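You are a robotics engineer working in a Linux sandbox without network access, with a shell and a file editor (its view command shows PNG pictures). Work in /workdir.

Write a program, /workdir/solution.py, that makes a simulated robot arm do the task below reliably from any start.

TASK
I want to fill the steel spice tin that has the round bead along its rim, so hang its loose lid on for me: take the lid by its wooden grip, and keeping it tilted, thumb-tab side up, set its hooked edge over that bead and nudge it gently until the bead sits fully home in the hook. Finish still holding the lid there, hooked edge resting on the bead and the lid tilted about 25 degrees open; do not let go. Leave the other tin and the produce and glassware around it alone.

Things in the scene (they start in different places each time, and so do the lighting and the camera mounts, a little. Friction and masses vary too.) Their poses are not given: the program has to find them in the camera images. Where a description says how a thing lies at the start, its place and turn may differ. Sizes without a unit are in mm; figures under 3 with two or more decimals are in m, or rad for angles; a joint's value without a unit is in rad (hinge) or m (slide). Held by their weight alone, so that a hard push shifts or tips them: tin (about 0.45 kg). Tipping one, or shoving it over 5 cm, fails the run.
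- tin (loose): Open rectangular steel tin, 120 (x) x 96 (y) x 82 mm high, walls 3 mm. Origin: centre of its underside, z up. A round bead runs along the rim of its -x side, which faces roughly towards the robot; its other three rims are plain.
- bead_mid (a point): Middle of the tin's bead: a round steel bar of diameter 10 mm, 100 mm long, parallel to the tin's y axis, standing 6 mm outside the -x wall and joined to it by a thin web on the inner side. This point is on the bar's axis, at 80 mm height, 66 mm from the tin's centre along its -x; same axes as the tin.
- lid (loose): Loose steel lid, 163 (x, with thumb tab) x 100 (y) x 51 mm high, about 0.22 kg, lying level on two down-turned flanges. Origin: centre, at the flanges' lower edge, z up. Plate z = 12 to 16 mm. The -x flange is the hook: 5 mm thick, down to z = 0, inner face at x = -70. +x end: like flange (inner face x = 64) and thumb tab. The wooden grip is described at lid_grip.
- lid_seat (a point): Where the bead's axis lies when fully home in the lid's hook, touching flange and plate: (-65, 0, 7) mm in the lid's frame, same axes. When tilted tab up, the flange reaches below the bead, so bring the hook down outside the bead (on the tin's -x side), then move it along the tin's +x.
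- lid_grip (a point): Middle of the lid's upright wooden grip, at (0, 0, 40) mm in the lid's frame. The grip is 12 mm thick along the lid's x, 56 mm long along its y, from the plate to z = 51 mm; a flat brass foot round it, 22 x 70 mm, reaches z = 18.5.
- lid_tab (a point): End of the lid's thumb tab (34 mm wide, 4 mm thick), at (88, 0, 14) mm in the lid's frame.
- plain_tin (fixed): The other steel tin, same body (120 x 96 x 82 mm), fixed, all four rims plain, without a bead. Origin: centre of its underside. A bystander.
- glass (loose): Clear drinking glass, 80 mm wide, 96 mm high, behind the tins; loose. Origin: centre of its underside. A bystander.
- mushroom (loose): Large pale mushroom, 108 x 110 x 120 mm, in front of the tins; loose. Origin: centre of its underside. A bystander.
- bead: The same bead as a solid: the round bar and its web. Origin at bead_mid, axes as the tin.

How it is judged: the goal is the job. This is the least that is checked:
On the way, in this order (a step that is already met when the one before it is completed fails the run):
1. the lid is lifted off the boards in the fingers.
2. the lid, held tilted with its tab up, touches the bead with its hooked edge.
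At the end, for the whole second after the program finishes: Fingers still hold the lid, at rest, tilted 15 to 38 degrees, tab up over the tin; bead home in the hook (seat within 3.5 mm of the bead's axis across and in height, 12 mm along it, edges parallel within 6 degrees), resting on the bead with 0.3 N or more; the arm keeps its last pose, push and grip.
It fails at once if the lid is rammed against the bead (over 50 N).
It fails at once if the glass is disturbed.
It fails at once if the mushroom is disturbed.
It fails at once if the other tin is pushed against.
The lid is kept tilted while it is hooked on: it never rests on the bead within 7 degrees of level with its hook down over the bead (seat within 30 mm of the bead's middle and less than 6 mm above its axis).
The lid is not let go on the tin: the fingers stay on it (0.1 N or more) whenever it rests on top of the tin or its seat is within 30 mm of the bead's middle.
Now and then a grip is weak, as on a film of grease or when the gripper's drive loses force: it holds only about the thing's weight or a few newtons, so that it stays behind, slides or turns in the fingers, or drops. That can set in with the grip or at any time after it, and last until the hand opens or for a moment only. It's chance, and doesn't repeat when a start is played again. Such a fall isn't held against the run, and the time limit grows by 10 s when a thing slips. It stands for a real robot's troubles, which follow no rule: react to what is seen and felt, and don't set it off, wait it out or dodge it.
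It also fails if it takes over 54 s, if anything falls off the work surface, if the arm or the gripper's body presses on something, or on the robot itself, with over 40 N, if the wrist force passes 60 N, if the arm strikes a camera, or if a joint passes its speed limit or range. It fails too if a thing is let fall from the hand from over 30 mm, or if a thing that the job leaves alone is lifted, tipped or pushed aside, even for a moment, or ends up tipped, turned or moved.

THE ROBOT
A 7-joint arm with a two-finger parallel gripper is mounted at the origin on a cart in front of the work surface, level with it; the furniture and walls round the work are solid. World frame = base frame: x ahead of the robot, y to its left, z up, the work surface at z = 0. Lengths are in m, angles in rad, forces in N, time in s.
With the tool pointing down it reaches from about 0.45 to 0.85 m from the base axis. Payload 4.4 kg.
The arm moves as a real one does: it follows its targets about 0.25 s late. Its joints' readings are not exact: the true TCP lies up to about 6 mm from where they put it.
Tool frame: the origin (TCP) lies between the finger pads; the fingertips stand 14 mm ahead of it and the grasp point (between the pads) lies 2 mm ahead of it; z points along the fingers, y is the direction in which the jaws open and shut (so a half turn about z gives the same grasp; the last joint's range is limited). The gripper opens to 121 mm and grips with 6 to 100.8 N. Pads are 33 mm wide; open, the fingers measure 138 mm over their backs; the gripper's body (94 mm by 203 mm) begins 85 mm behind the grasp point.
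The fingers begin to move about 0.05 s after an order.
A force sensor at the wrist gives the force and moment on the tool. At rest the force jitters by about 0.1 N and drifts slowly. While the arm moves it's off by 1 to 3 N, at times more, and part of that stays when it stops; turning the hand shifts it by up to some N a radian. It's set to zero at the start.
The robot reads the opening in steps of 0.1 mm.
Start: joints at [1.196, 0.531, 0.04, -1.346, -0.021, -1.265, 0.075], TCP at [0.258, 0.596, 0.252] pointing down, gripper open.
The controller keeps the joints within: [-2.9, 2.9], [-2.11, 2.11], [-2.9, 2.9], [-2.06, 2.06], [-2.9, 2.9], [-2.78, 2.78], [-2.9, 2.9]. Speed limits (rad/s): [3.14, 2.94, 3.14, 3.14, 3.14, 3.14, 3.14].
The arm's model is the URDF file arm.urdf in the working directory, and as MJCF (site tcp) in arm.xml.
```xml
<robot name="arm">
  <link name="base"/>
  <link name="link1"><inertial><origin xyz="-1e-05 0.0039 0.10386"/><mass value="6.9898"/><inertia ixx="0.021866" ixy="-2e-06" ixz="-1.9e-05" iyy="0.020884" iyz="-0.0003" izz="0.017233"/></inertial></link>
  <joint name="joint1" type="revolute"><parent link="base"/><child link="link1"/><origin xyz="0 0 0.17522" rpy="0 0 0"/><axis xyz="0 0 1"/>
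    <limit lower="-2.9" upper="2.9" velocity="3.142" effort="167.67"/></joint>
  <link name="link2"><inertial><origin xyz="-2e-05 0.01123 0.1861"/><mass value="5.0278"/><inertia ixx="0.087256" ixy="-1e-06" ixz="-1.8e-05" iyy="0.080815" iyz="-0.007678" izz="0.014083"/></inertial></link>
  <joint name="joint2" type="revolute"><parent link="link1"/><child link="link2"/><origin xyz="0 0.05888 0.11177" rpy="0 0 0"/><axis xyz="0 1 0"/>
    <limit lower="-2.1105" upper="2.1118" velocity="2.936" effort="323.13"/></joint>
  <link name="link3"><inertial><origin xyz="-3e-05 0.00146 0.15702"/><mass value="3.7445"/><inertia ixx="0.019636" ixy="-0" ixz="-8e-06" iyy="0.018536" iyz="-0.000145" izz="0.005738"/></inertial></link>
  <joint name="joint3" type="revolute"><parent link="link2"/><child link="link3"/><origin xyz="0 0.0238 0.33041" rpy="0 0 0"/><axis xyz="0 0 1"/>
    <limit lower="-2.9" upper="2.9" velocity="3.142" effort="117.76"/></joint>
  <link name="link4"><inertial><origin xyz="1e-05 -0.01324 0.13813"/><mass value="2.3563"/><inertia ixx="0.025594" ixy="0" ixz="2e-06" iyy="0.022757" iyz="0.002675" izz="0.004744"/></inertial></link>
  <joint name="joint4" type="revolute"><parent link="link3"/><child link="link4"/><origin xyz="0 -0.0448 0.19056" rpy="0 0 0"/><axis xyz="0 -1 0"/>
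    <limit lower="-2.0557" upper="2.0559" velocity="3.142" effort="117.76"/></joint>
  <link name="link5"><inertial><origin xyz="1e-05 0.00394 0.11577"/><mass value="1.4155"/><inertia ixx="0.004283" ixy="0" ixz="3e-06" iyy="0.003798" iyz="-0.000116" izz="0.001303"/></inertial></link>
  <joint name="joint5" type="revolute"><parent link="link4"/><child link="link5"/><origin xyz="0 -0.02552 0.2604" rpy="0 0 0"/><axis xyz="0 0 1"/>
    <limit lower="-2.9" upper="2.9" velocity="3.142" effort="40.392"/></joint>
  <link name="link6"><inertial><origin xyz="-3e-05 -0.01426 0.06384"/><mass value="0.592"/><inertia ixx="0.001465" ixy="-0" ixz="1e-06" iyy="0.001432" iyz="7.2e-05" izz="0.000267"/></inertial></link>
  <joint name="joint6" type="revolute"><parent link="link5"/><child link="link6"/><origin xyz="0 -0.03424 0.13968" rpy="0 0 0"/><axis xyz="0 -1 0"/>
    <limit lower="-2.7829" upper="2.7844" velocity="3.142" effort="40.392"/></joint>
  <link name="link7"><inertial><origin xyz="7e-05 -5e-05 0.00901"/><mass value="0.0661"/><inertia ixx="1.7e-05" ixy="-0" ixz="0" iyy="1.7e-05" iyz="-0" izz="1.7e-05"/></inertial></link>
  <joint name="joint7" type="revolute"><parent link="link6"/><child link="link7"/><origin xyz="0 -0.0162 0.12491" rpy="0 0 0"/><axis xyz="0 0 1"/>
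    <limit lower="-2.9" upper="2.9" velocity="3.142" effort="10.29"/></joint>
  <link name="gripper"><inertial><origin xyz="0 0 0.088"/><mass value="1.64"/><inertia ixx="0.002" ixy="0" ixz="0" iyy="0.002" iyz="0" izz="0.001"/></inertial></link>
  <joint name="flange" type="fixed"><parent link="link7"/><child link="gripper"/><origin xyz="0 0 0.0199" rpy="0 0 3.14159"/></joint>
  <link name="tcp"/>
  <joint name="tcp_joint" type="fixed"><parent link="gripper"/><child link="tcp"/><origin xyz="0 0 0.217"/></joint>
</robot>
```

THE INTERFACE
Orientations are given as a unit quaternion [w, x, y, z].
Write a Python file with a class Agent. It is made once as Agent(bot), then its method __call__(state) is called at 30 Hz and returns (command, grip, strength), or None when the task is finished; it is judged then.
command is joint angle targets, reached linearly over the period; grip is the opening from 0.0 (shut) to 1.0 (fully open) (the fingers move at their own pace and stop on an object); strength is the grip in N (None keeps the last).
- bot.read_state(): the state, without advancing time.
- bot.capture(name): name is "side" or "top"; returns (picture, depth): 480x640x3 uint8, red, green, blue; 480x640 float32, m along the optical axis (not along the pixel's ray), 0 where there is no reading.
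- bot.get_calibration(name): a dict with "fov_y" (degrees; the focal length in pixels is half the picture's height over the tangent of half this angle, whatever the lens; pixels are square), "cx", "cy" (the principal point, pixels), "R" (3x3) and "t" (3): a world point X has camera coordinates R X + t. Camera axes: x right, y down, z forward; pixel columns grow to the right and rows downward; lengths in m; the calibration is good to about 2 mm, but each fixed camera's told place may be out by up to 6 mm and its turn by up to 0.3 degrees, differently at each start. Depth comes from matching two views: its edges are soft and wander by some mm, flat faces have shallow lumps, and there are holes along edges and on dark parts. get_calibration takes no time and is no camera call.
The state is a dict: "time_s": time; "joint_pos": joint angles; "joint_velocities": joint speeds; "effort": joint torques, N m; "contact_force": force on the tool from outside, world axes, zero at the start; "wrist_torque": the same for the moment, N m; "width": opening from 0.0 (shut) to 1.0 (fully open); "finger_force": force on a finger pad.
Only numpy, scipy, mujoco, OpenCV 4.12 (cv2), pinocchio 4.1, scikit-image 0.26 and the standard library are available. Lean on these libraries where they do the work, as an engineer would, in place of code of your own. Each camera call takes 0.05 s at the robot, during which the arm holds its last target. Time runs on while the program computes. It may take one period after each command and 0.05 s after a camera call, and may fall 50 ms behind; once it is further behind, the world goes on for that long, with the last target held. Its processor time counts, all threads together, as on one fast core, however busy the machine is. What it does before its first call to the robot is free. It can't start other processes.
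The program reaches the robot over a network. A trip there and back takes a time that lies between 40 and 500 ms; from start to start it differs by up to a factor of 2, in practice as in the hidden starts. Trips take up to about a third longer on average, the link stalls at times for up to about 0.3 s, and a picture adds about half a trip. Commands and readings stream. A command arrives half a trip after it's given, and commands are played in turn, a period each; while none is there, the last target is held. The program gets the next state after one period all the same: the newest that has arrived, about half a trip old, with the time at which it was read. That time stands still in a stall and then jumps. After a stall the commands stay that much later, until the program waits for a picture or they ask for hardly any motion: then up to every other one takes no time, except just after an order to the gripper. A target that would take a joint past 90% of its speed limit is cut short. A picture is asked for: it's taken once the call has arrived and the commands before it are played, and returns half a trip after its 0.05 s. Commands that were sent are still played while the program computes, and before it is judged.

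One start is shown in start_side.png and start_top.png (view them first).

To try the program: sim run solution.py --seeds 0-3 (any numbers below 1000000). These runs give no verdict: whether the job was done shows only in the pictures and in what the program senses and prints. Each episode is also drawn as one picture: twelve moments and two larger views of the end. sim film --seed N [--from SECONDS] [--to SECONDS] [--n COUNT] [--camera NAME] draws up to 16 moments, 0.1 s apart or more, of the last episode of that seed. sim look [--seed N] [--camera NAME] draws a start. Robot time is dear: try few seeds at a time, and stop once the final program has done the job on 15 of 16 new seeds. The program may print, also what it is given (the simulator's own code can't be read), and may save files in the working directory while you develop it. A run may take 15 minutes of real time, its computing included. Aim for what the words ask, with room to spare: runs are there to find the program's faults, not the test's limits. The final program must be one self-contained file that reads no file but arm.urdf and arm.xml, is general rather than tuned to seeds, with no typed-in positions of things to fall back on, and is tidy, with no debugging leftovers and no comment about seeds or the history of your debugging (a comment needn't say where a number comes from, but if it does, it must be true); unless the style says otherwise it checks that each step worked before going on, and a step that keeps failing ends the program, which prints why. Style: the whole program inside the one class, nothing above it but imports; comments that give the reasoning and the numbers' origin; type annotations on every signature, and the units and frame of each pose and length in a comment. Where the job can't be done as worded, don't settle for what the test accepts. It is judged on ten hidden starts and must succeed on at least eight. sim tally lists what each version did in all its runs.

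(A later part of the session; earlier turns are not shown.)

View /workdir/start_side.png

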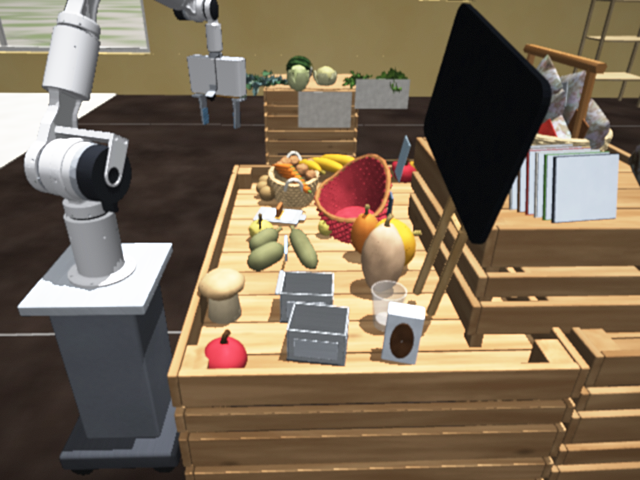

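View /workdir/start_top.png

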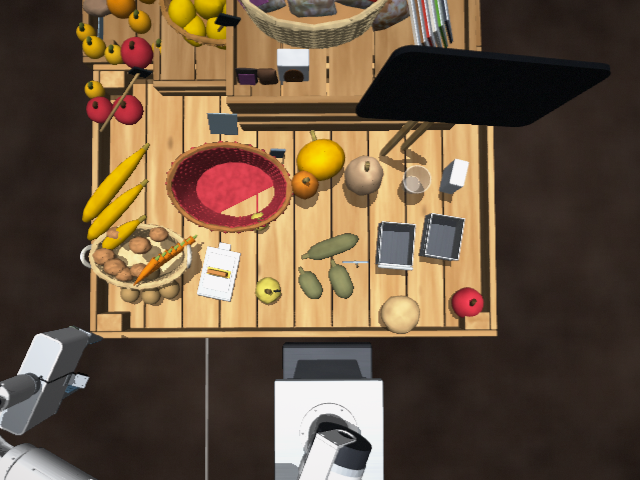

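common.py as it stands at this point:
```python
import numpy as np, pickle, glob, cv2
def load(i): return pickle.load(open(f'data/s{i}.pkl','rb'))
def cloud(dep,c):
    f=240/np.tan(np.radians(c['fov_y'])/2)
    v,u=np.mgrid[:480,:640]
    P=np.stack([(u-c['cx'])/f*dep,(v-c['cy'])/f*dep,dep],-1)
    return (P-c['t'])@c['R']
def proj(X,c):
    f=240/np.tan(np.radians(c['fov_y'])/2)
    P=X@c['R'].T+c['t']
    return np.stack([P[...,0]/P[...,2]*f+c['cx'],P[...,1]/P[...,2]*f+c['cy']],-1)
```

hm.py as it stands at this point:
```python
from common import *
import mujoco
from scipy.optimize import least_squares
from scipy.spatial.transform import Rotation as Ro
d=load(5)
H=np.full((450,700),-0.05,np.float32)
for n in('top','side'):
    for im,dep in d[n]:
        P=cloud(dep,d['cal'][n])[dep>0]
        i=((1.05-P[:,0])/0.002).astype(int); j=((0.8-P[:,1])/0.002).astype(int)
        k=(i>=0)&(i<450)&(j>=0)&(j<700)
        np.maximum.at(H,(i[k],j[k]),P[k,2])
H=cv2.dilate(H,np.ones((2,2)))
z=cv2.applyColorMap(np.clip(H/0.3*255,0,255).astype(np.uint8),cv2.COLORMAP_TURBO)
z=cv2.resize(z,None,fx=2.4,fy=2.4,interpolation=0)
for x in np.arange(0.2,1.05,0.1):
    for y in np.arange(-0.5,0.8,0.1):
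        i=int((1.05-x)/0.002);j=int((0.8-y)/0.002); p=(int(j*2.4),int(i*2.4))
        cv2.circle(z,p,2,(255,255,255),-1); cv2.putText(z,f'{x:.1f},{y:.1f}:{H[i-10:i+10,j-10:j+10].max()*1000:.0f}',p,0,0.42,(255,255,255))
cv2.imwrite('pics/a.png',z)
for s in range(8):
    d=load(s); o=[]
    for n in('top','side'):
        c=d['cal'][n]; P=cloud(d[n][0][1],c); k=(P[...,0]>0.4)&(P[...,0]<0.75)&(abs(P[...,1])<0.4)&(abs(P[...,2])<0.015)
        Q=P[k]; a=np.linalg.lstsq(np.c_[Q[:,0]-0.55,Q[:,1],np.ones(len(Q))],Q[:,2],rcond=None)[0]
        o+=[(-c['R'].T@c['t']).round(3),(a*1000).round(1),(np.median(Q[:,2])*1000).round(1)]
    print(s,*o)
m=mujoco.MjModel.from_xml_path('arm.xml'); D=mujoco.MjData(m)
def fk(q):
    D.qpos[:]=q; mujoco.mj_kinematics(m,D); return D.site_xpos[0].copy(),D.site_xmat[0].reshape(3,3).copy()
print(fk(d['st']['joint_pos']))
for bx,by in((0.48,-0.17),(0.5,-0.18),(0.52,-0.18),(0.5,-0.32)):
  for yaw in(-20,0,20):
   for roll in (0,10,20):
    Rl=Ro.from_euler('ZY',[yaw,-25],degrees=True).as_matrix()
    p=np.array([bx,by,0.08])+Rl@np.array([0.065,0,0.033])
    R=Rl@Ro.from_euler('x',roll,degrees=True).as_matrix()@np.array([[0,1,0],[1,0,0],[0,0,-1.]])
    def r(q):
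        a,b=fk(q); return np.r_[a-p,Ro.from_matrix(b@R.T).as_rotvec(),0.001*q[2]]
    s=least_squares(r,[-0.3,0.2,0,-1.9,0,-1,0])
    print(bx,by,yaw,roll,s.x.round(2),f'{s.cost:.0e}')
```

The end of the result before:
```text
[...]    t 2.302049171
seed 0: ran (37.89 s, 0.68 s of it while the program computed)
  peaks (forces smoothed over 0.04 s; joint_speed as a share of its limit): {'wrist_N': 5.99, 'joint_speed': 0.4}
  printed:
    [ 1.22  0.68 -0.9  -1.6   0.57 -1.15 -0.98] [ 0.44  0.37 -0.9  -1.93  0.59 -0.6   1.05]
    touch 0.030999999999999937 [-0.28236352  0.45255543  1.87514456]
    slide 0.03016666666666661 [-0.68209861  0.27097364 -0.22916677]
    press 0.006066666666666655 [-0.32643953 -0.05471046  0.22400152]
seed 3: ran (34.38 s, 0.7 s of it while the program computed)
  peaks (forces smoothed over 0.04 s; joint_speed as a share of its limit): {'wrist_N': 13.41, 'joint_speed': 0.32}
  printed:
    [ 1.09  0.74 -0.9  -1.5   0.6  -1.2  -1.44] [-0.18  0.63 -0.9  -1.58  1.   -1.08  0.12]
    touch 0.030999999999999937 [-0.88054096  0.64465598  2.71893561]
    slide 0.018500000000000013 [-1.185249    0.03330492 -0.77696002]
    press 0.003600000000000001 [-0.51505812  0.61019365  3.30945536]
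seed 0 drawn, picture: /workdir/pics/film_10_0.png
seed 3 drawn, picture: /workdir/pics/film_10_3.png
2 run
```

```bash
cd /workdir; ls data; cat > plot.py <<'E'
import sys
from common import *
def plot(f,t0=0,t1=99,out='pics/b.png'):
    d=pickle.load(open(f,'rb')); L=[l for l in d['log'] if t0<=l[0]['time_s']<=t1]
    t=np.array([l[0]['time_s'] for l in L]); W=1800
    import mujoco
    m=mujoco.MjModel.from_xml_path('arm.xml'); D=mujoco.MjData(m)
    def fk(q): D.qpos[:]=q; mujoco.mj_kinematics(m,D); return D.site_xpos[0].copy()
    rows=[('F',np.array([l[0]['contact_force'] for l in L])),('M',np.array([l[0]['wrist_torque'] for l in L])),('err mm',np.clip(np.array([fk(l[1])-fk(l[0]['joint_pos']) for l in L])*1e3,-4,4)),('w,ff',np.array([[l[0]['width']*121,l[0]['finger_force']] for l in L]))]
    ims=[]
    for n,Y in rows:
        im=np.full((300,W,3),255,np.uint8); lo,hi=Y.min(),Y.max()+1e-6; X=(t-t[0])/(t[-1]-t[0])*(W-60)+50
        for y in np.linspace(lo,hi,7):
            r=int(285-(y-lo)/(hi-lo)*265); cv2.line(im,(50,r),(W,r),(220,220,220)); cv2.putText(im,f'{y:.2f}',(0,r),0,.4,(0,0,0))
        for i in range(len(L)):
            if i==0 or L[i][2]!=L[i-1][2]: cv2.line(im,(int(X[i]),0),(int(X[i]),300),(180,180,180)); cv2.putText(im,f'{L[i][2]} {t[i]:.1f}',(int(X[i]),12+12*(i%3)),0,.4,(0,0,0))
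        for k in range(Y.shape[1]): cv2.polylines(im,[np.c_[X,285-(Y[:,k]-lo)/(hi-lo)*265].astype(np.int32)],False,[(0,0,255),(0,160,0),(255,0,0)][k])
        cv2.putText(im,n,(60,290),0,.6,(0,0,0)); ims.append(im)
    return np.vstack(ims)
if __name__=='__main__': cv2.imwrite('pics/b.png',plot(sys.argv[1],*map(float,sys.argv[2:])))
E
python - <<'E'
from plot import *
cv2.imwrite('pics/b.png',np.vstack([plot('data/t_0.0272.pkl')[:900],plot('data/t_0.0221.pkl')]))
rows=[]
for f in('data/t_0.0272.pkl','data/t_0.0221.pkl'):
    d=pickle.load(open(f,'rb'))
    for n in('top','side'):
        c=proj(d['tin'][:3,3]+(-.02,0,.12),d['cal'][n]).astype(int)
        rows.append(np.hstack([cv2.resize(s[n][0][0][c[1]-56:c[1]+56,c[0]-56:c[0]+56],None,fx=4,fy=4,interpolation=cv2.INTER_CUBIC) for s in d['shots'] if s['tag'] in('high','hover','touch','end')]))
cv2.imwrite('pics/a.png',np.vstack(rows)[...,::-1])
E
```

View /workdir/pics/film_10_0.png

View /workdir/pics/a.png

View /workdir/pics/b.png

```text
s0.pkl
s1.pkl
s2.pkl
s3.pkl
s4.pkl
s5.pkl
s6.pkl
s7.pkl
t_0.0221.pkl
t_0.0272.pkl
```

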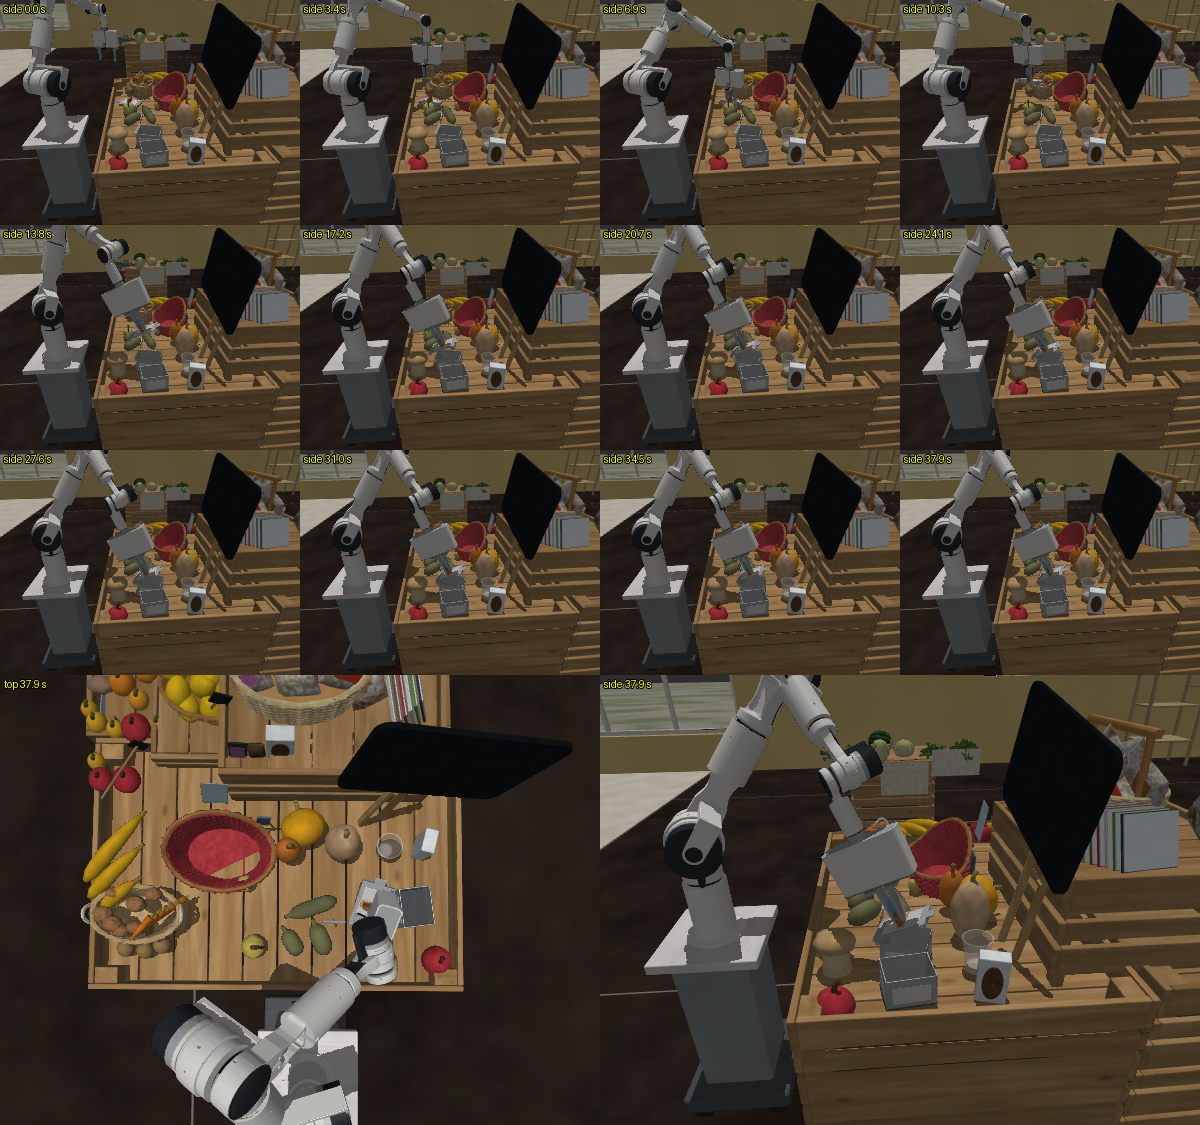

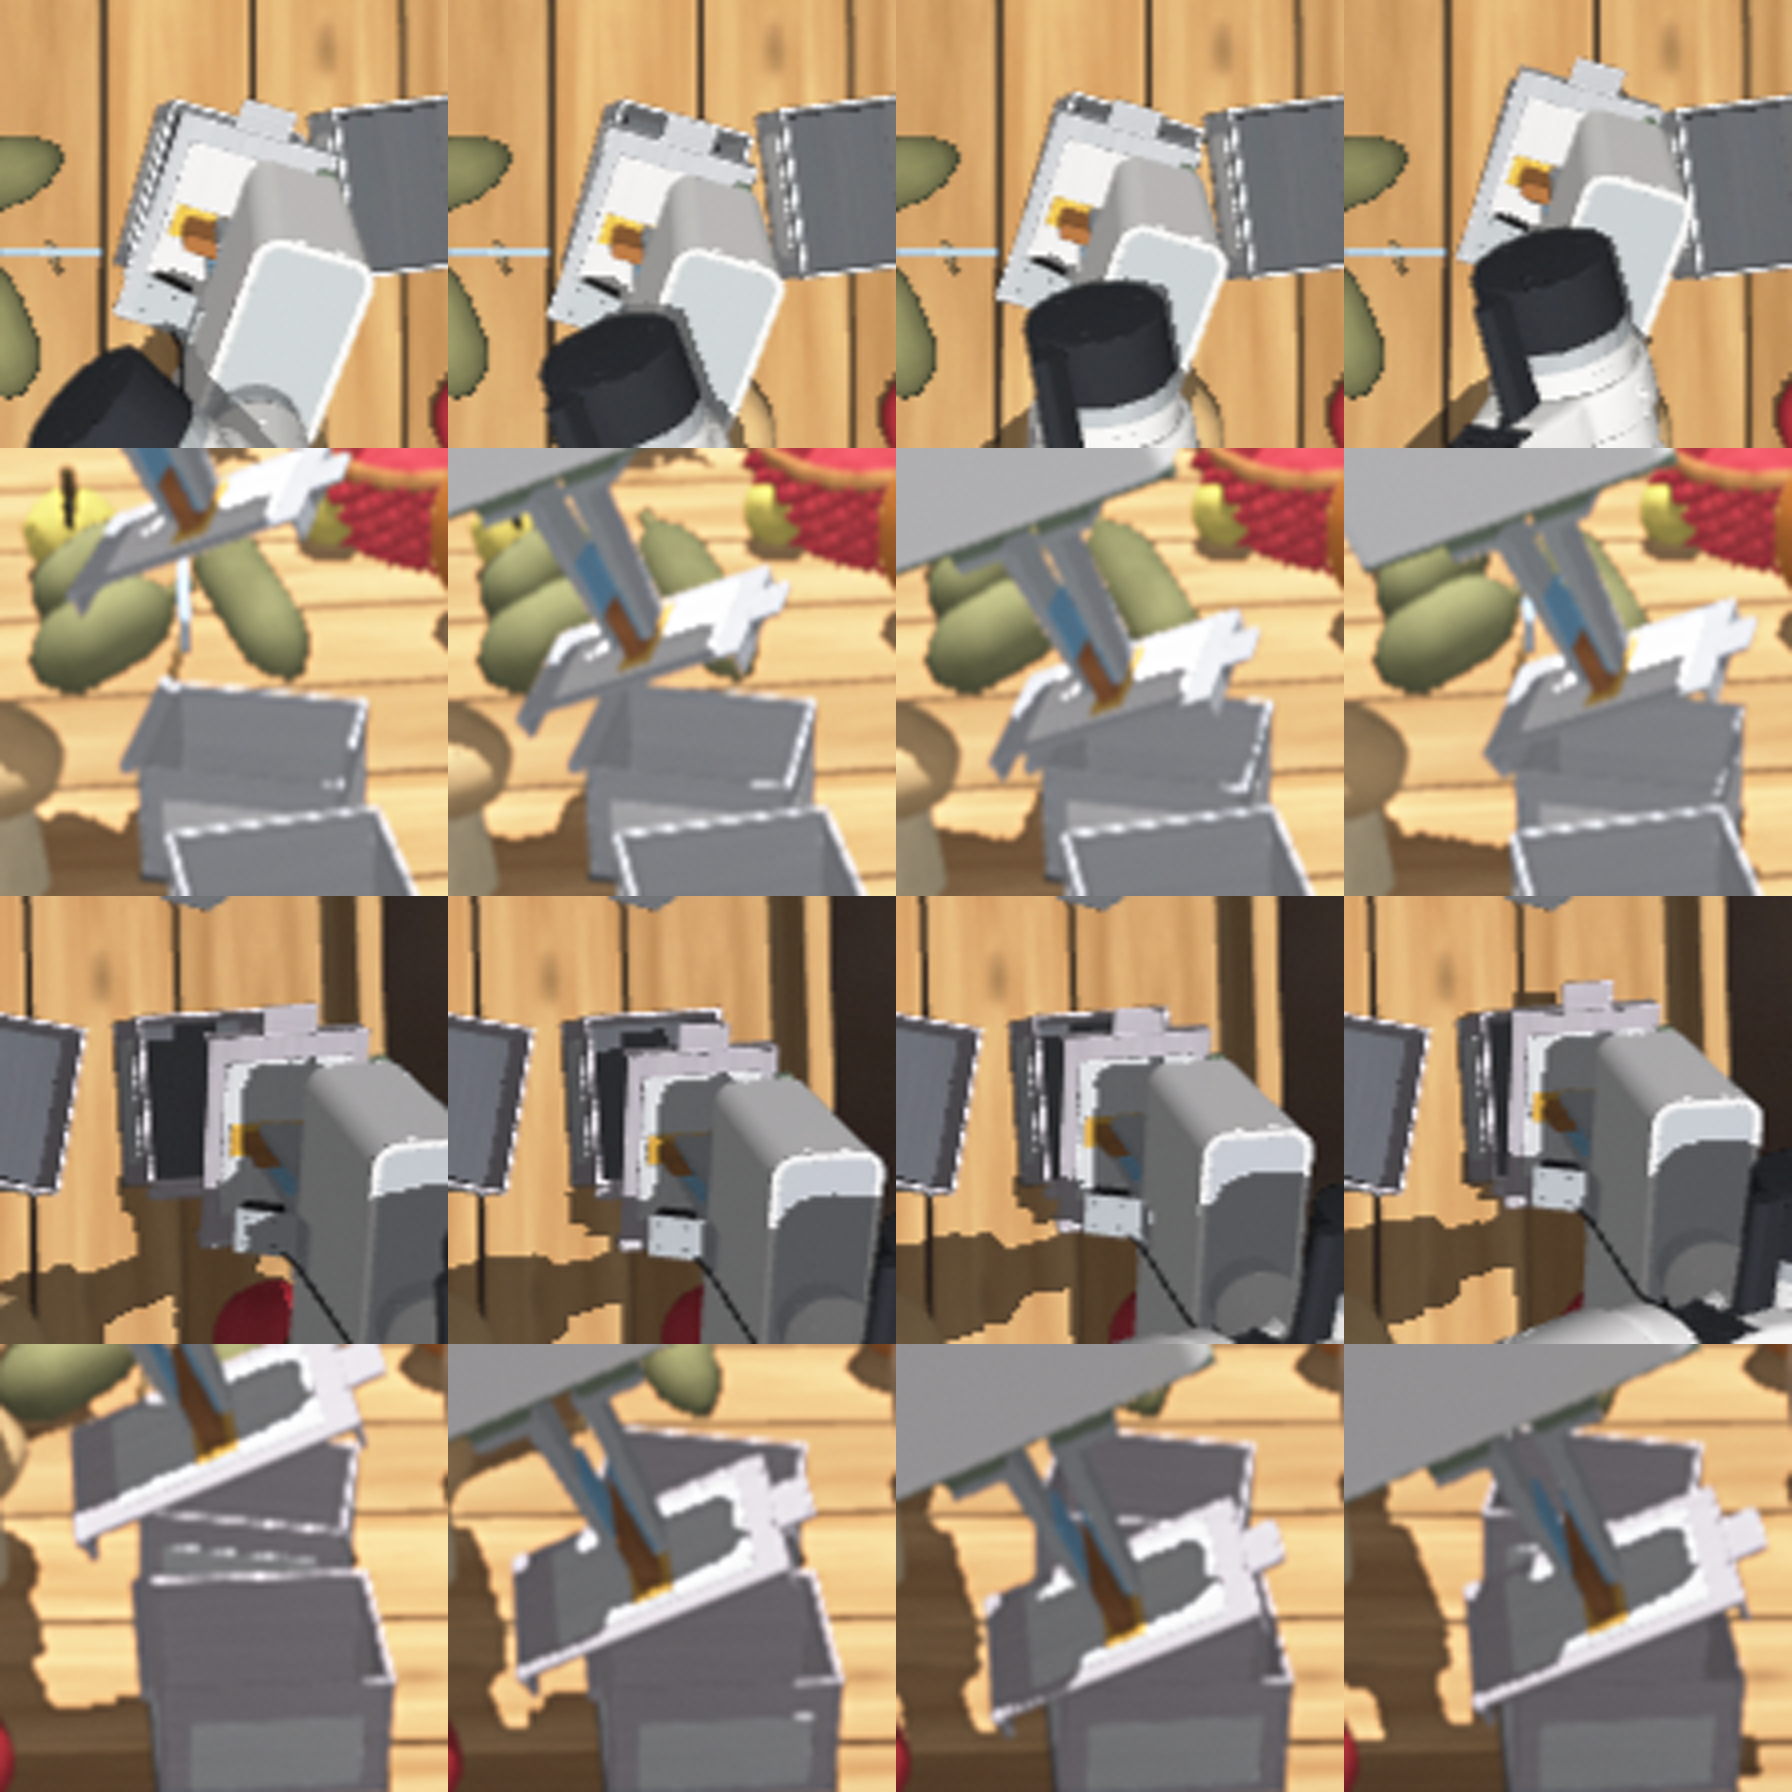

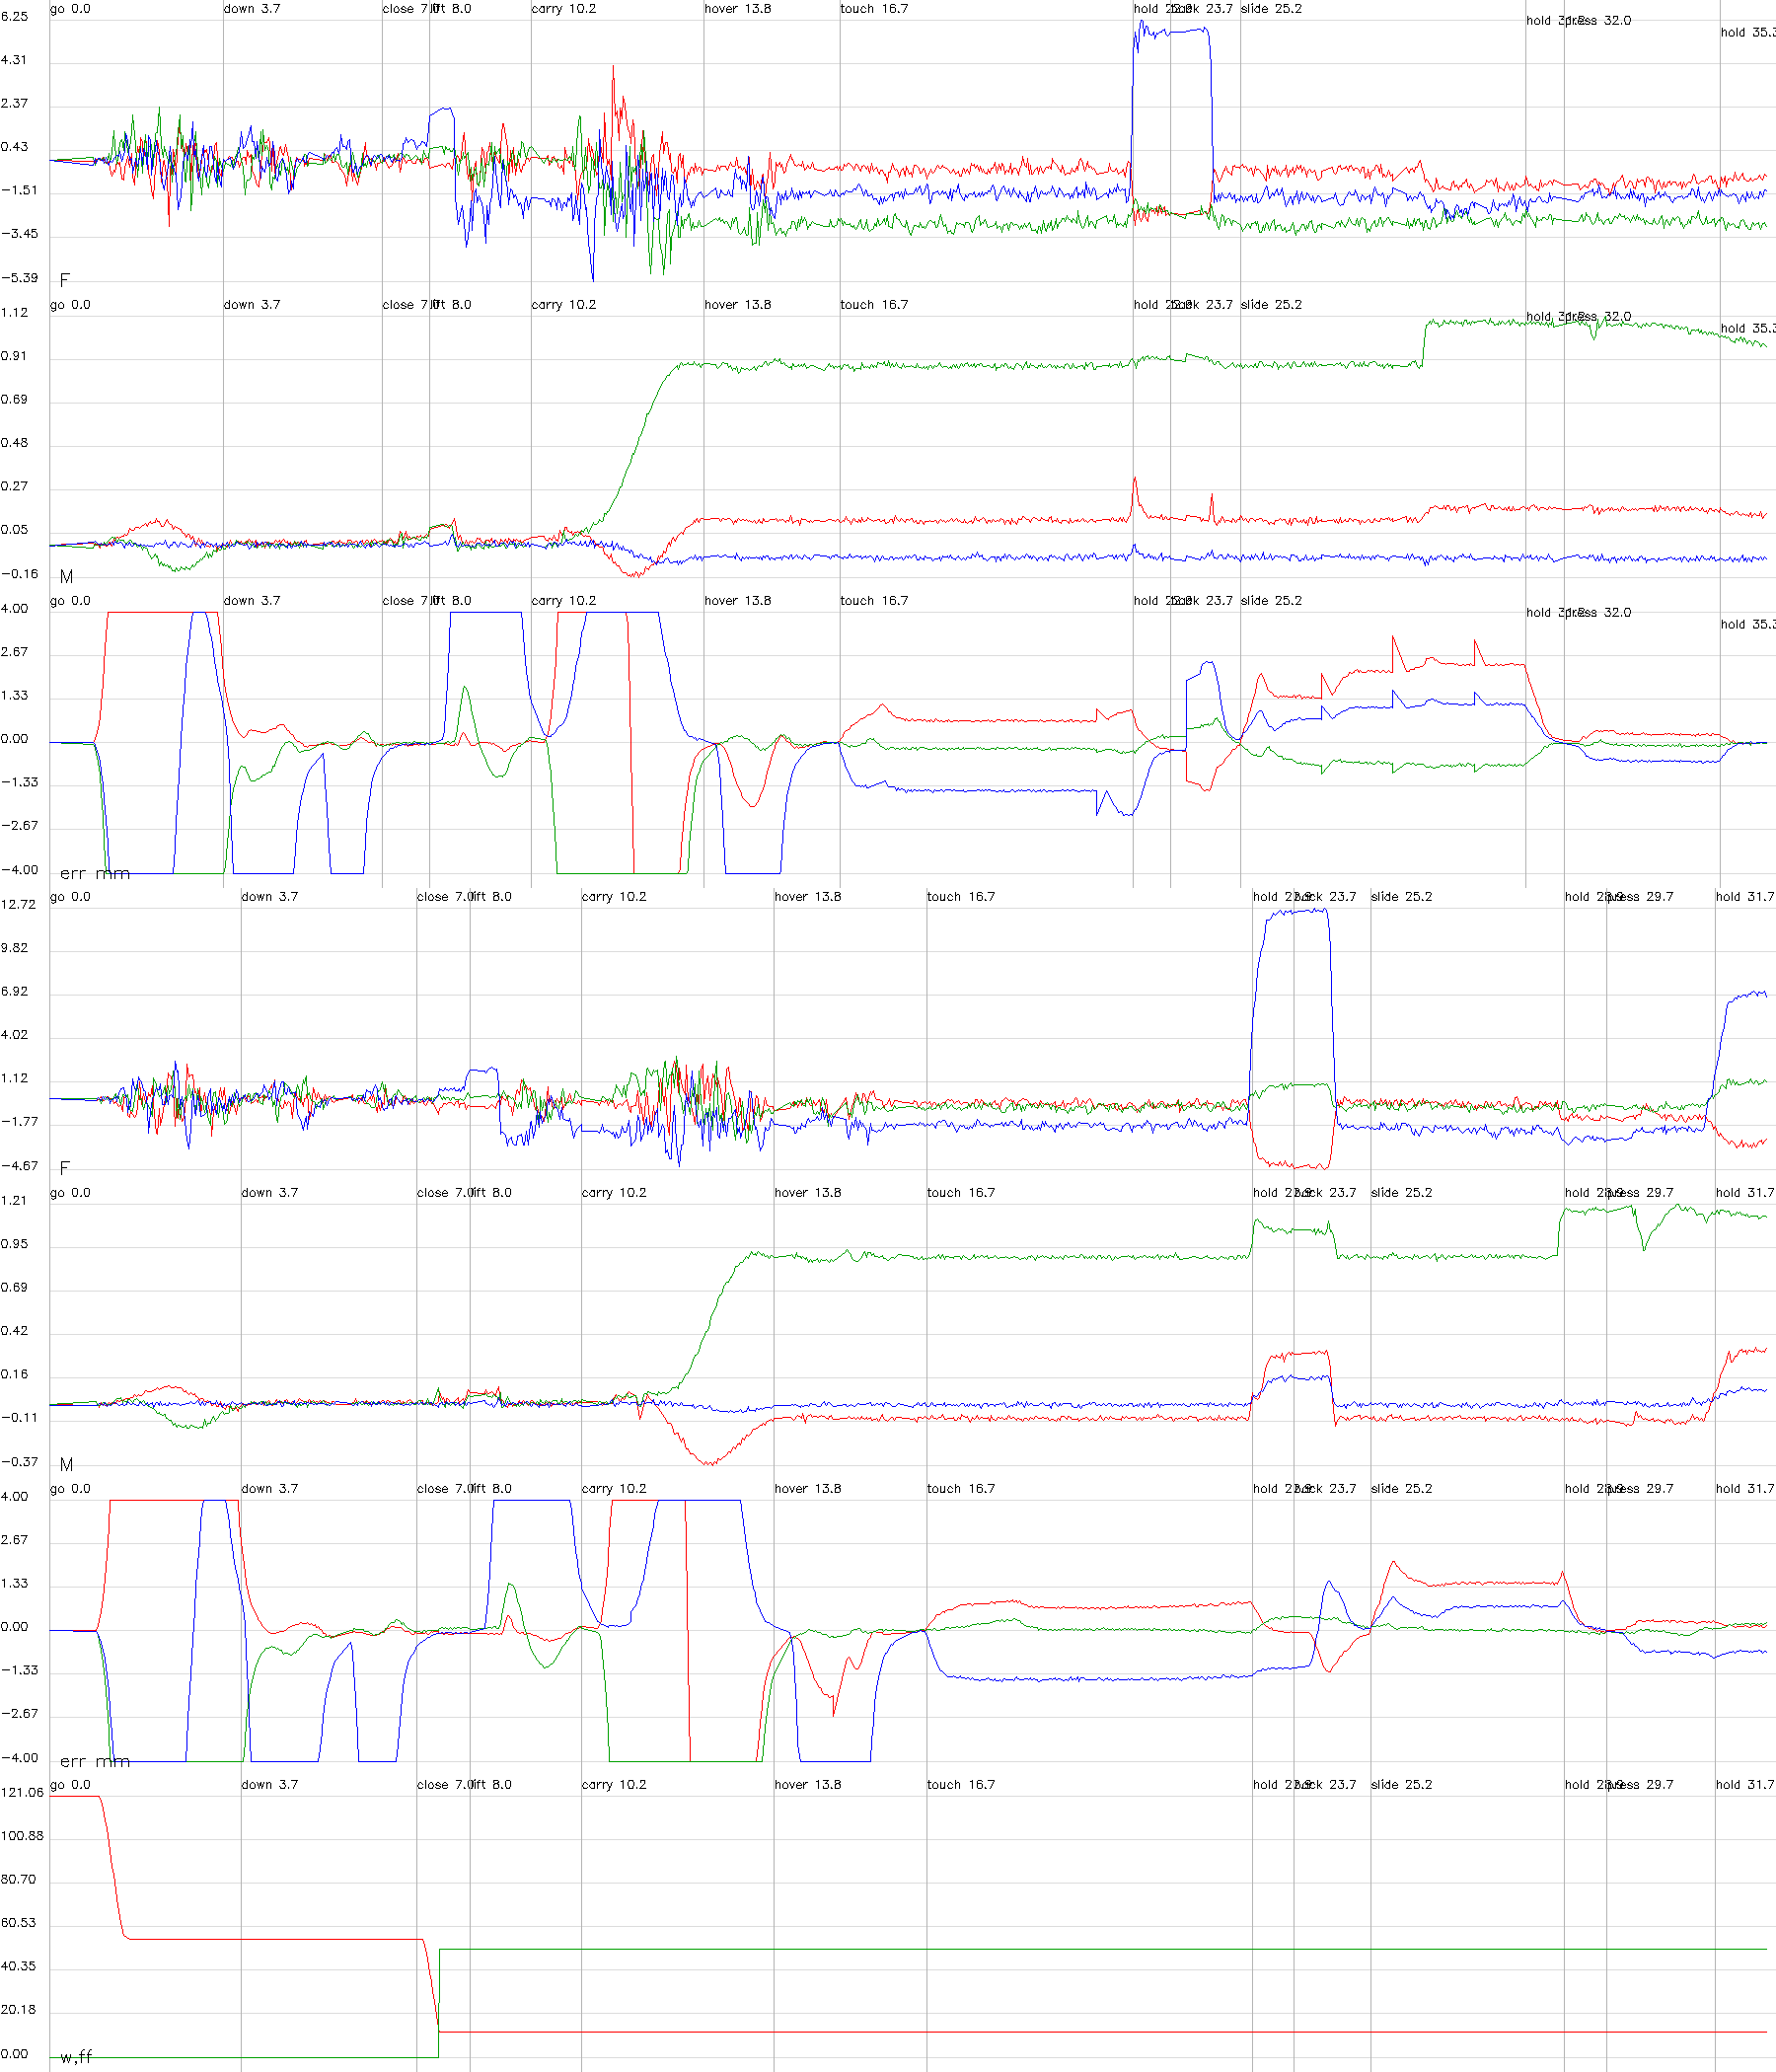

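```bash
cd /workdir; cat > g.py <<'E'
from common import *
import mujoco
m=mujoco.MjModel.from_xml_path('arm.xml'); D=mujoco.MjData(m)
def fk(q):
    D.qpos[:]=q; mujoco.mj_kinematics(m,D); T=np.eye(4); T[:3,3]=D.site_xpos[0]; T[:3,:3]=D.site_xmat[0].reshape(3,3); return T
if __name__=='__main__':
  A=np.full((800,1600,3),255,np.uint8)
  for f in('data/t_0.0272.pkl','data/t_0.0221.pkl'):
    d=pickle.load(open(f,'rb'))
    for s in d['shots']:
        if s['tag'] not in('start','lifted','high'): continue
        T=fk(s['st']['joint_pos'])
        for n in('top','side'):
            im,dep=s[n][0]; P=(cloud(dep,d['cal'][n])[dep>0]-T[:3,3])@T[:3,:3]; C=im[dep>0]
            k=(abs(P[:,0])<.19)&(abs(P[:,1])<.19)&(P[:,2]>-.33)&(P[:,2]<.06)
            for p,c in zip(P[k],C[k]):
                for j in(0,1): cv2.circle(A,(int(400+800*j+p[j]*2000),int(670+p[2]*2000)),1,tuple(int(a*.8) for a in c[::-1]),-1)
  for z in range(-300,51,50): cv2.line(A,(0,670+2*z),(1600,670+2*z),(0,0,255)); cv2.putText(A,str(z),(0,670+2*z),0,.5,(0,0,0))
  for j in(0,1):
    for x in range(-150,151,50): cv2.line(A,(400+800*j+2*x,0),(400+800*j+2*x,800),(0,200,0)); cv2.putText(A,str(x),(400+800*j+2*x,795),0,.5,(0,0,0))
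  cv2.imwrite('pics/a.png',A)
  rows=[]
  for f in('data/t_0.0272.pkl','data/t_0.0221.pkl'):
    d=pickle.load(open(f,'rb')); r=[]
    for n in('top','side'):
        for s in d['shots']:
            if s['tag'] in('pre','lifted'):
                c=proj(fk(s['st']['joint_pos'])[:3,3]+(0,0,.04),d['cal'][n]).astype(int)
                r.append(cv2.resize(s[n][0][0][c[1]-56:c[1]+56,c[0]-56:c[0]+56],None,fx=4,fy=4,interpolation=cv2.INTER_CUBIC))
    rows.append(np.hstack(r))
  cv2.imwrite('pics/b.png',np.vstack(rows)[...,::-1])
E
python g.py
```

View /workdir/pics/a.png

View /workdir/pics/b.png

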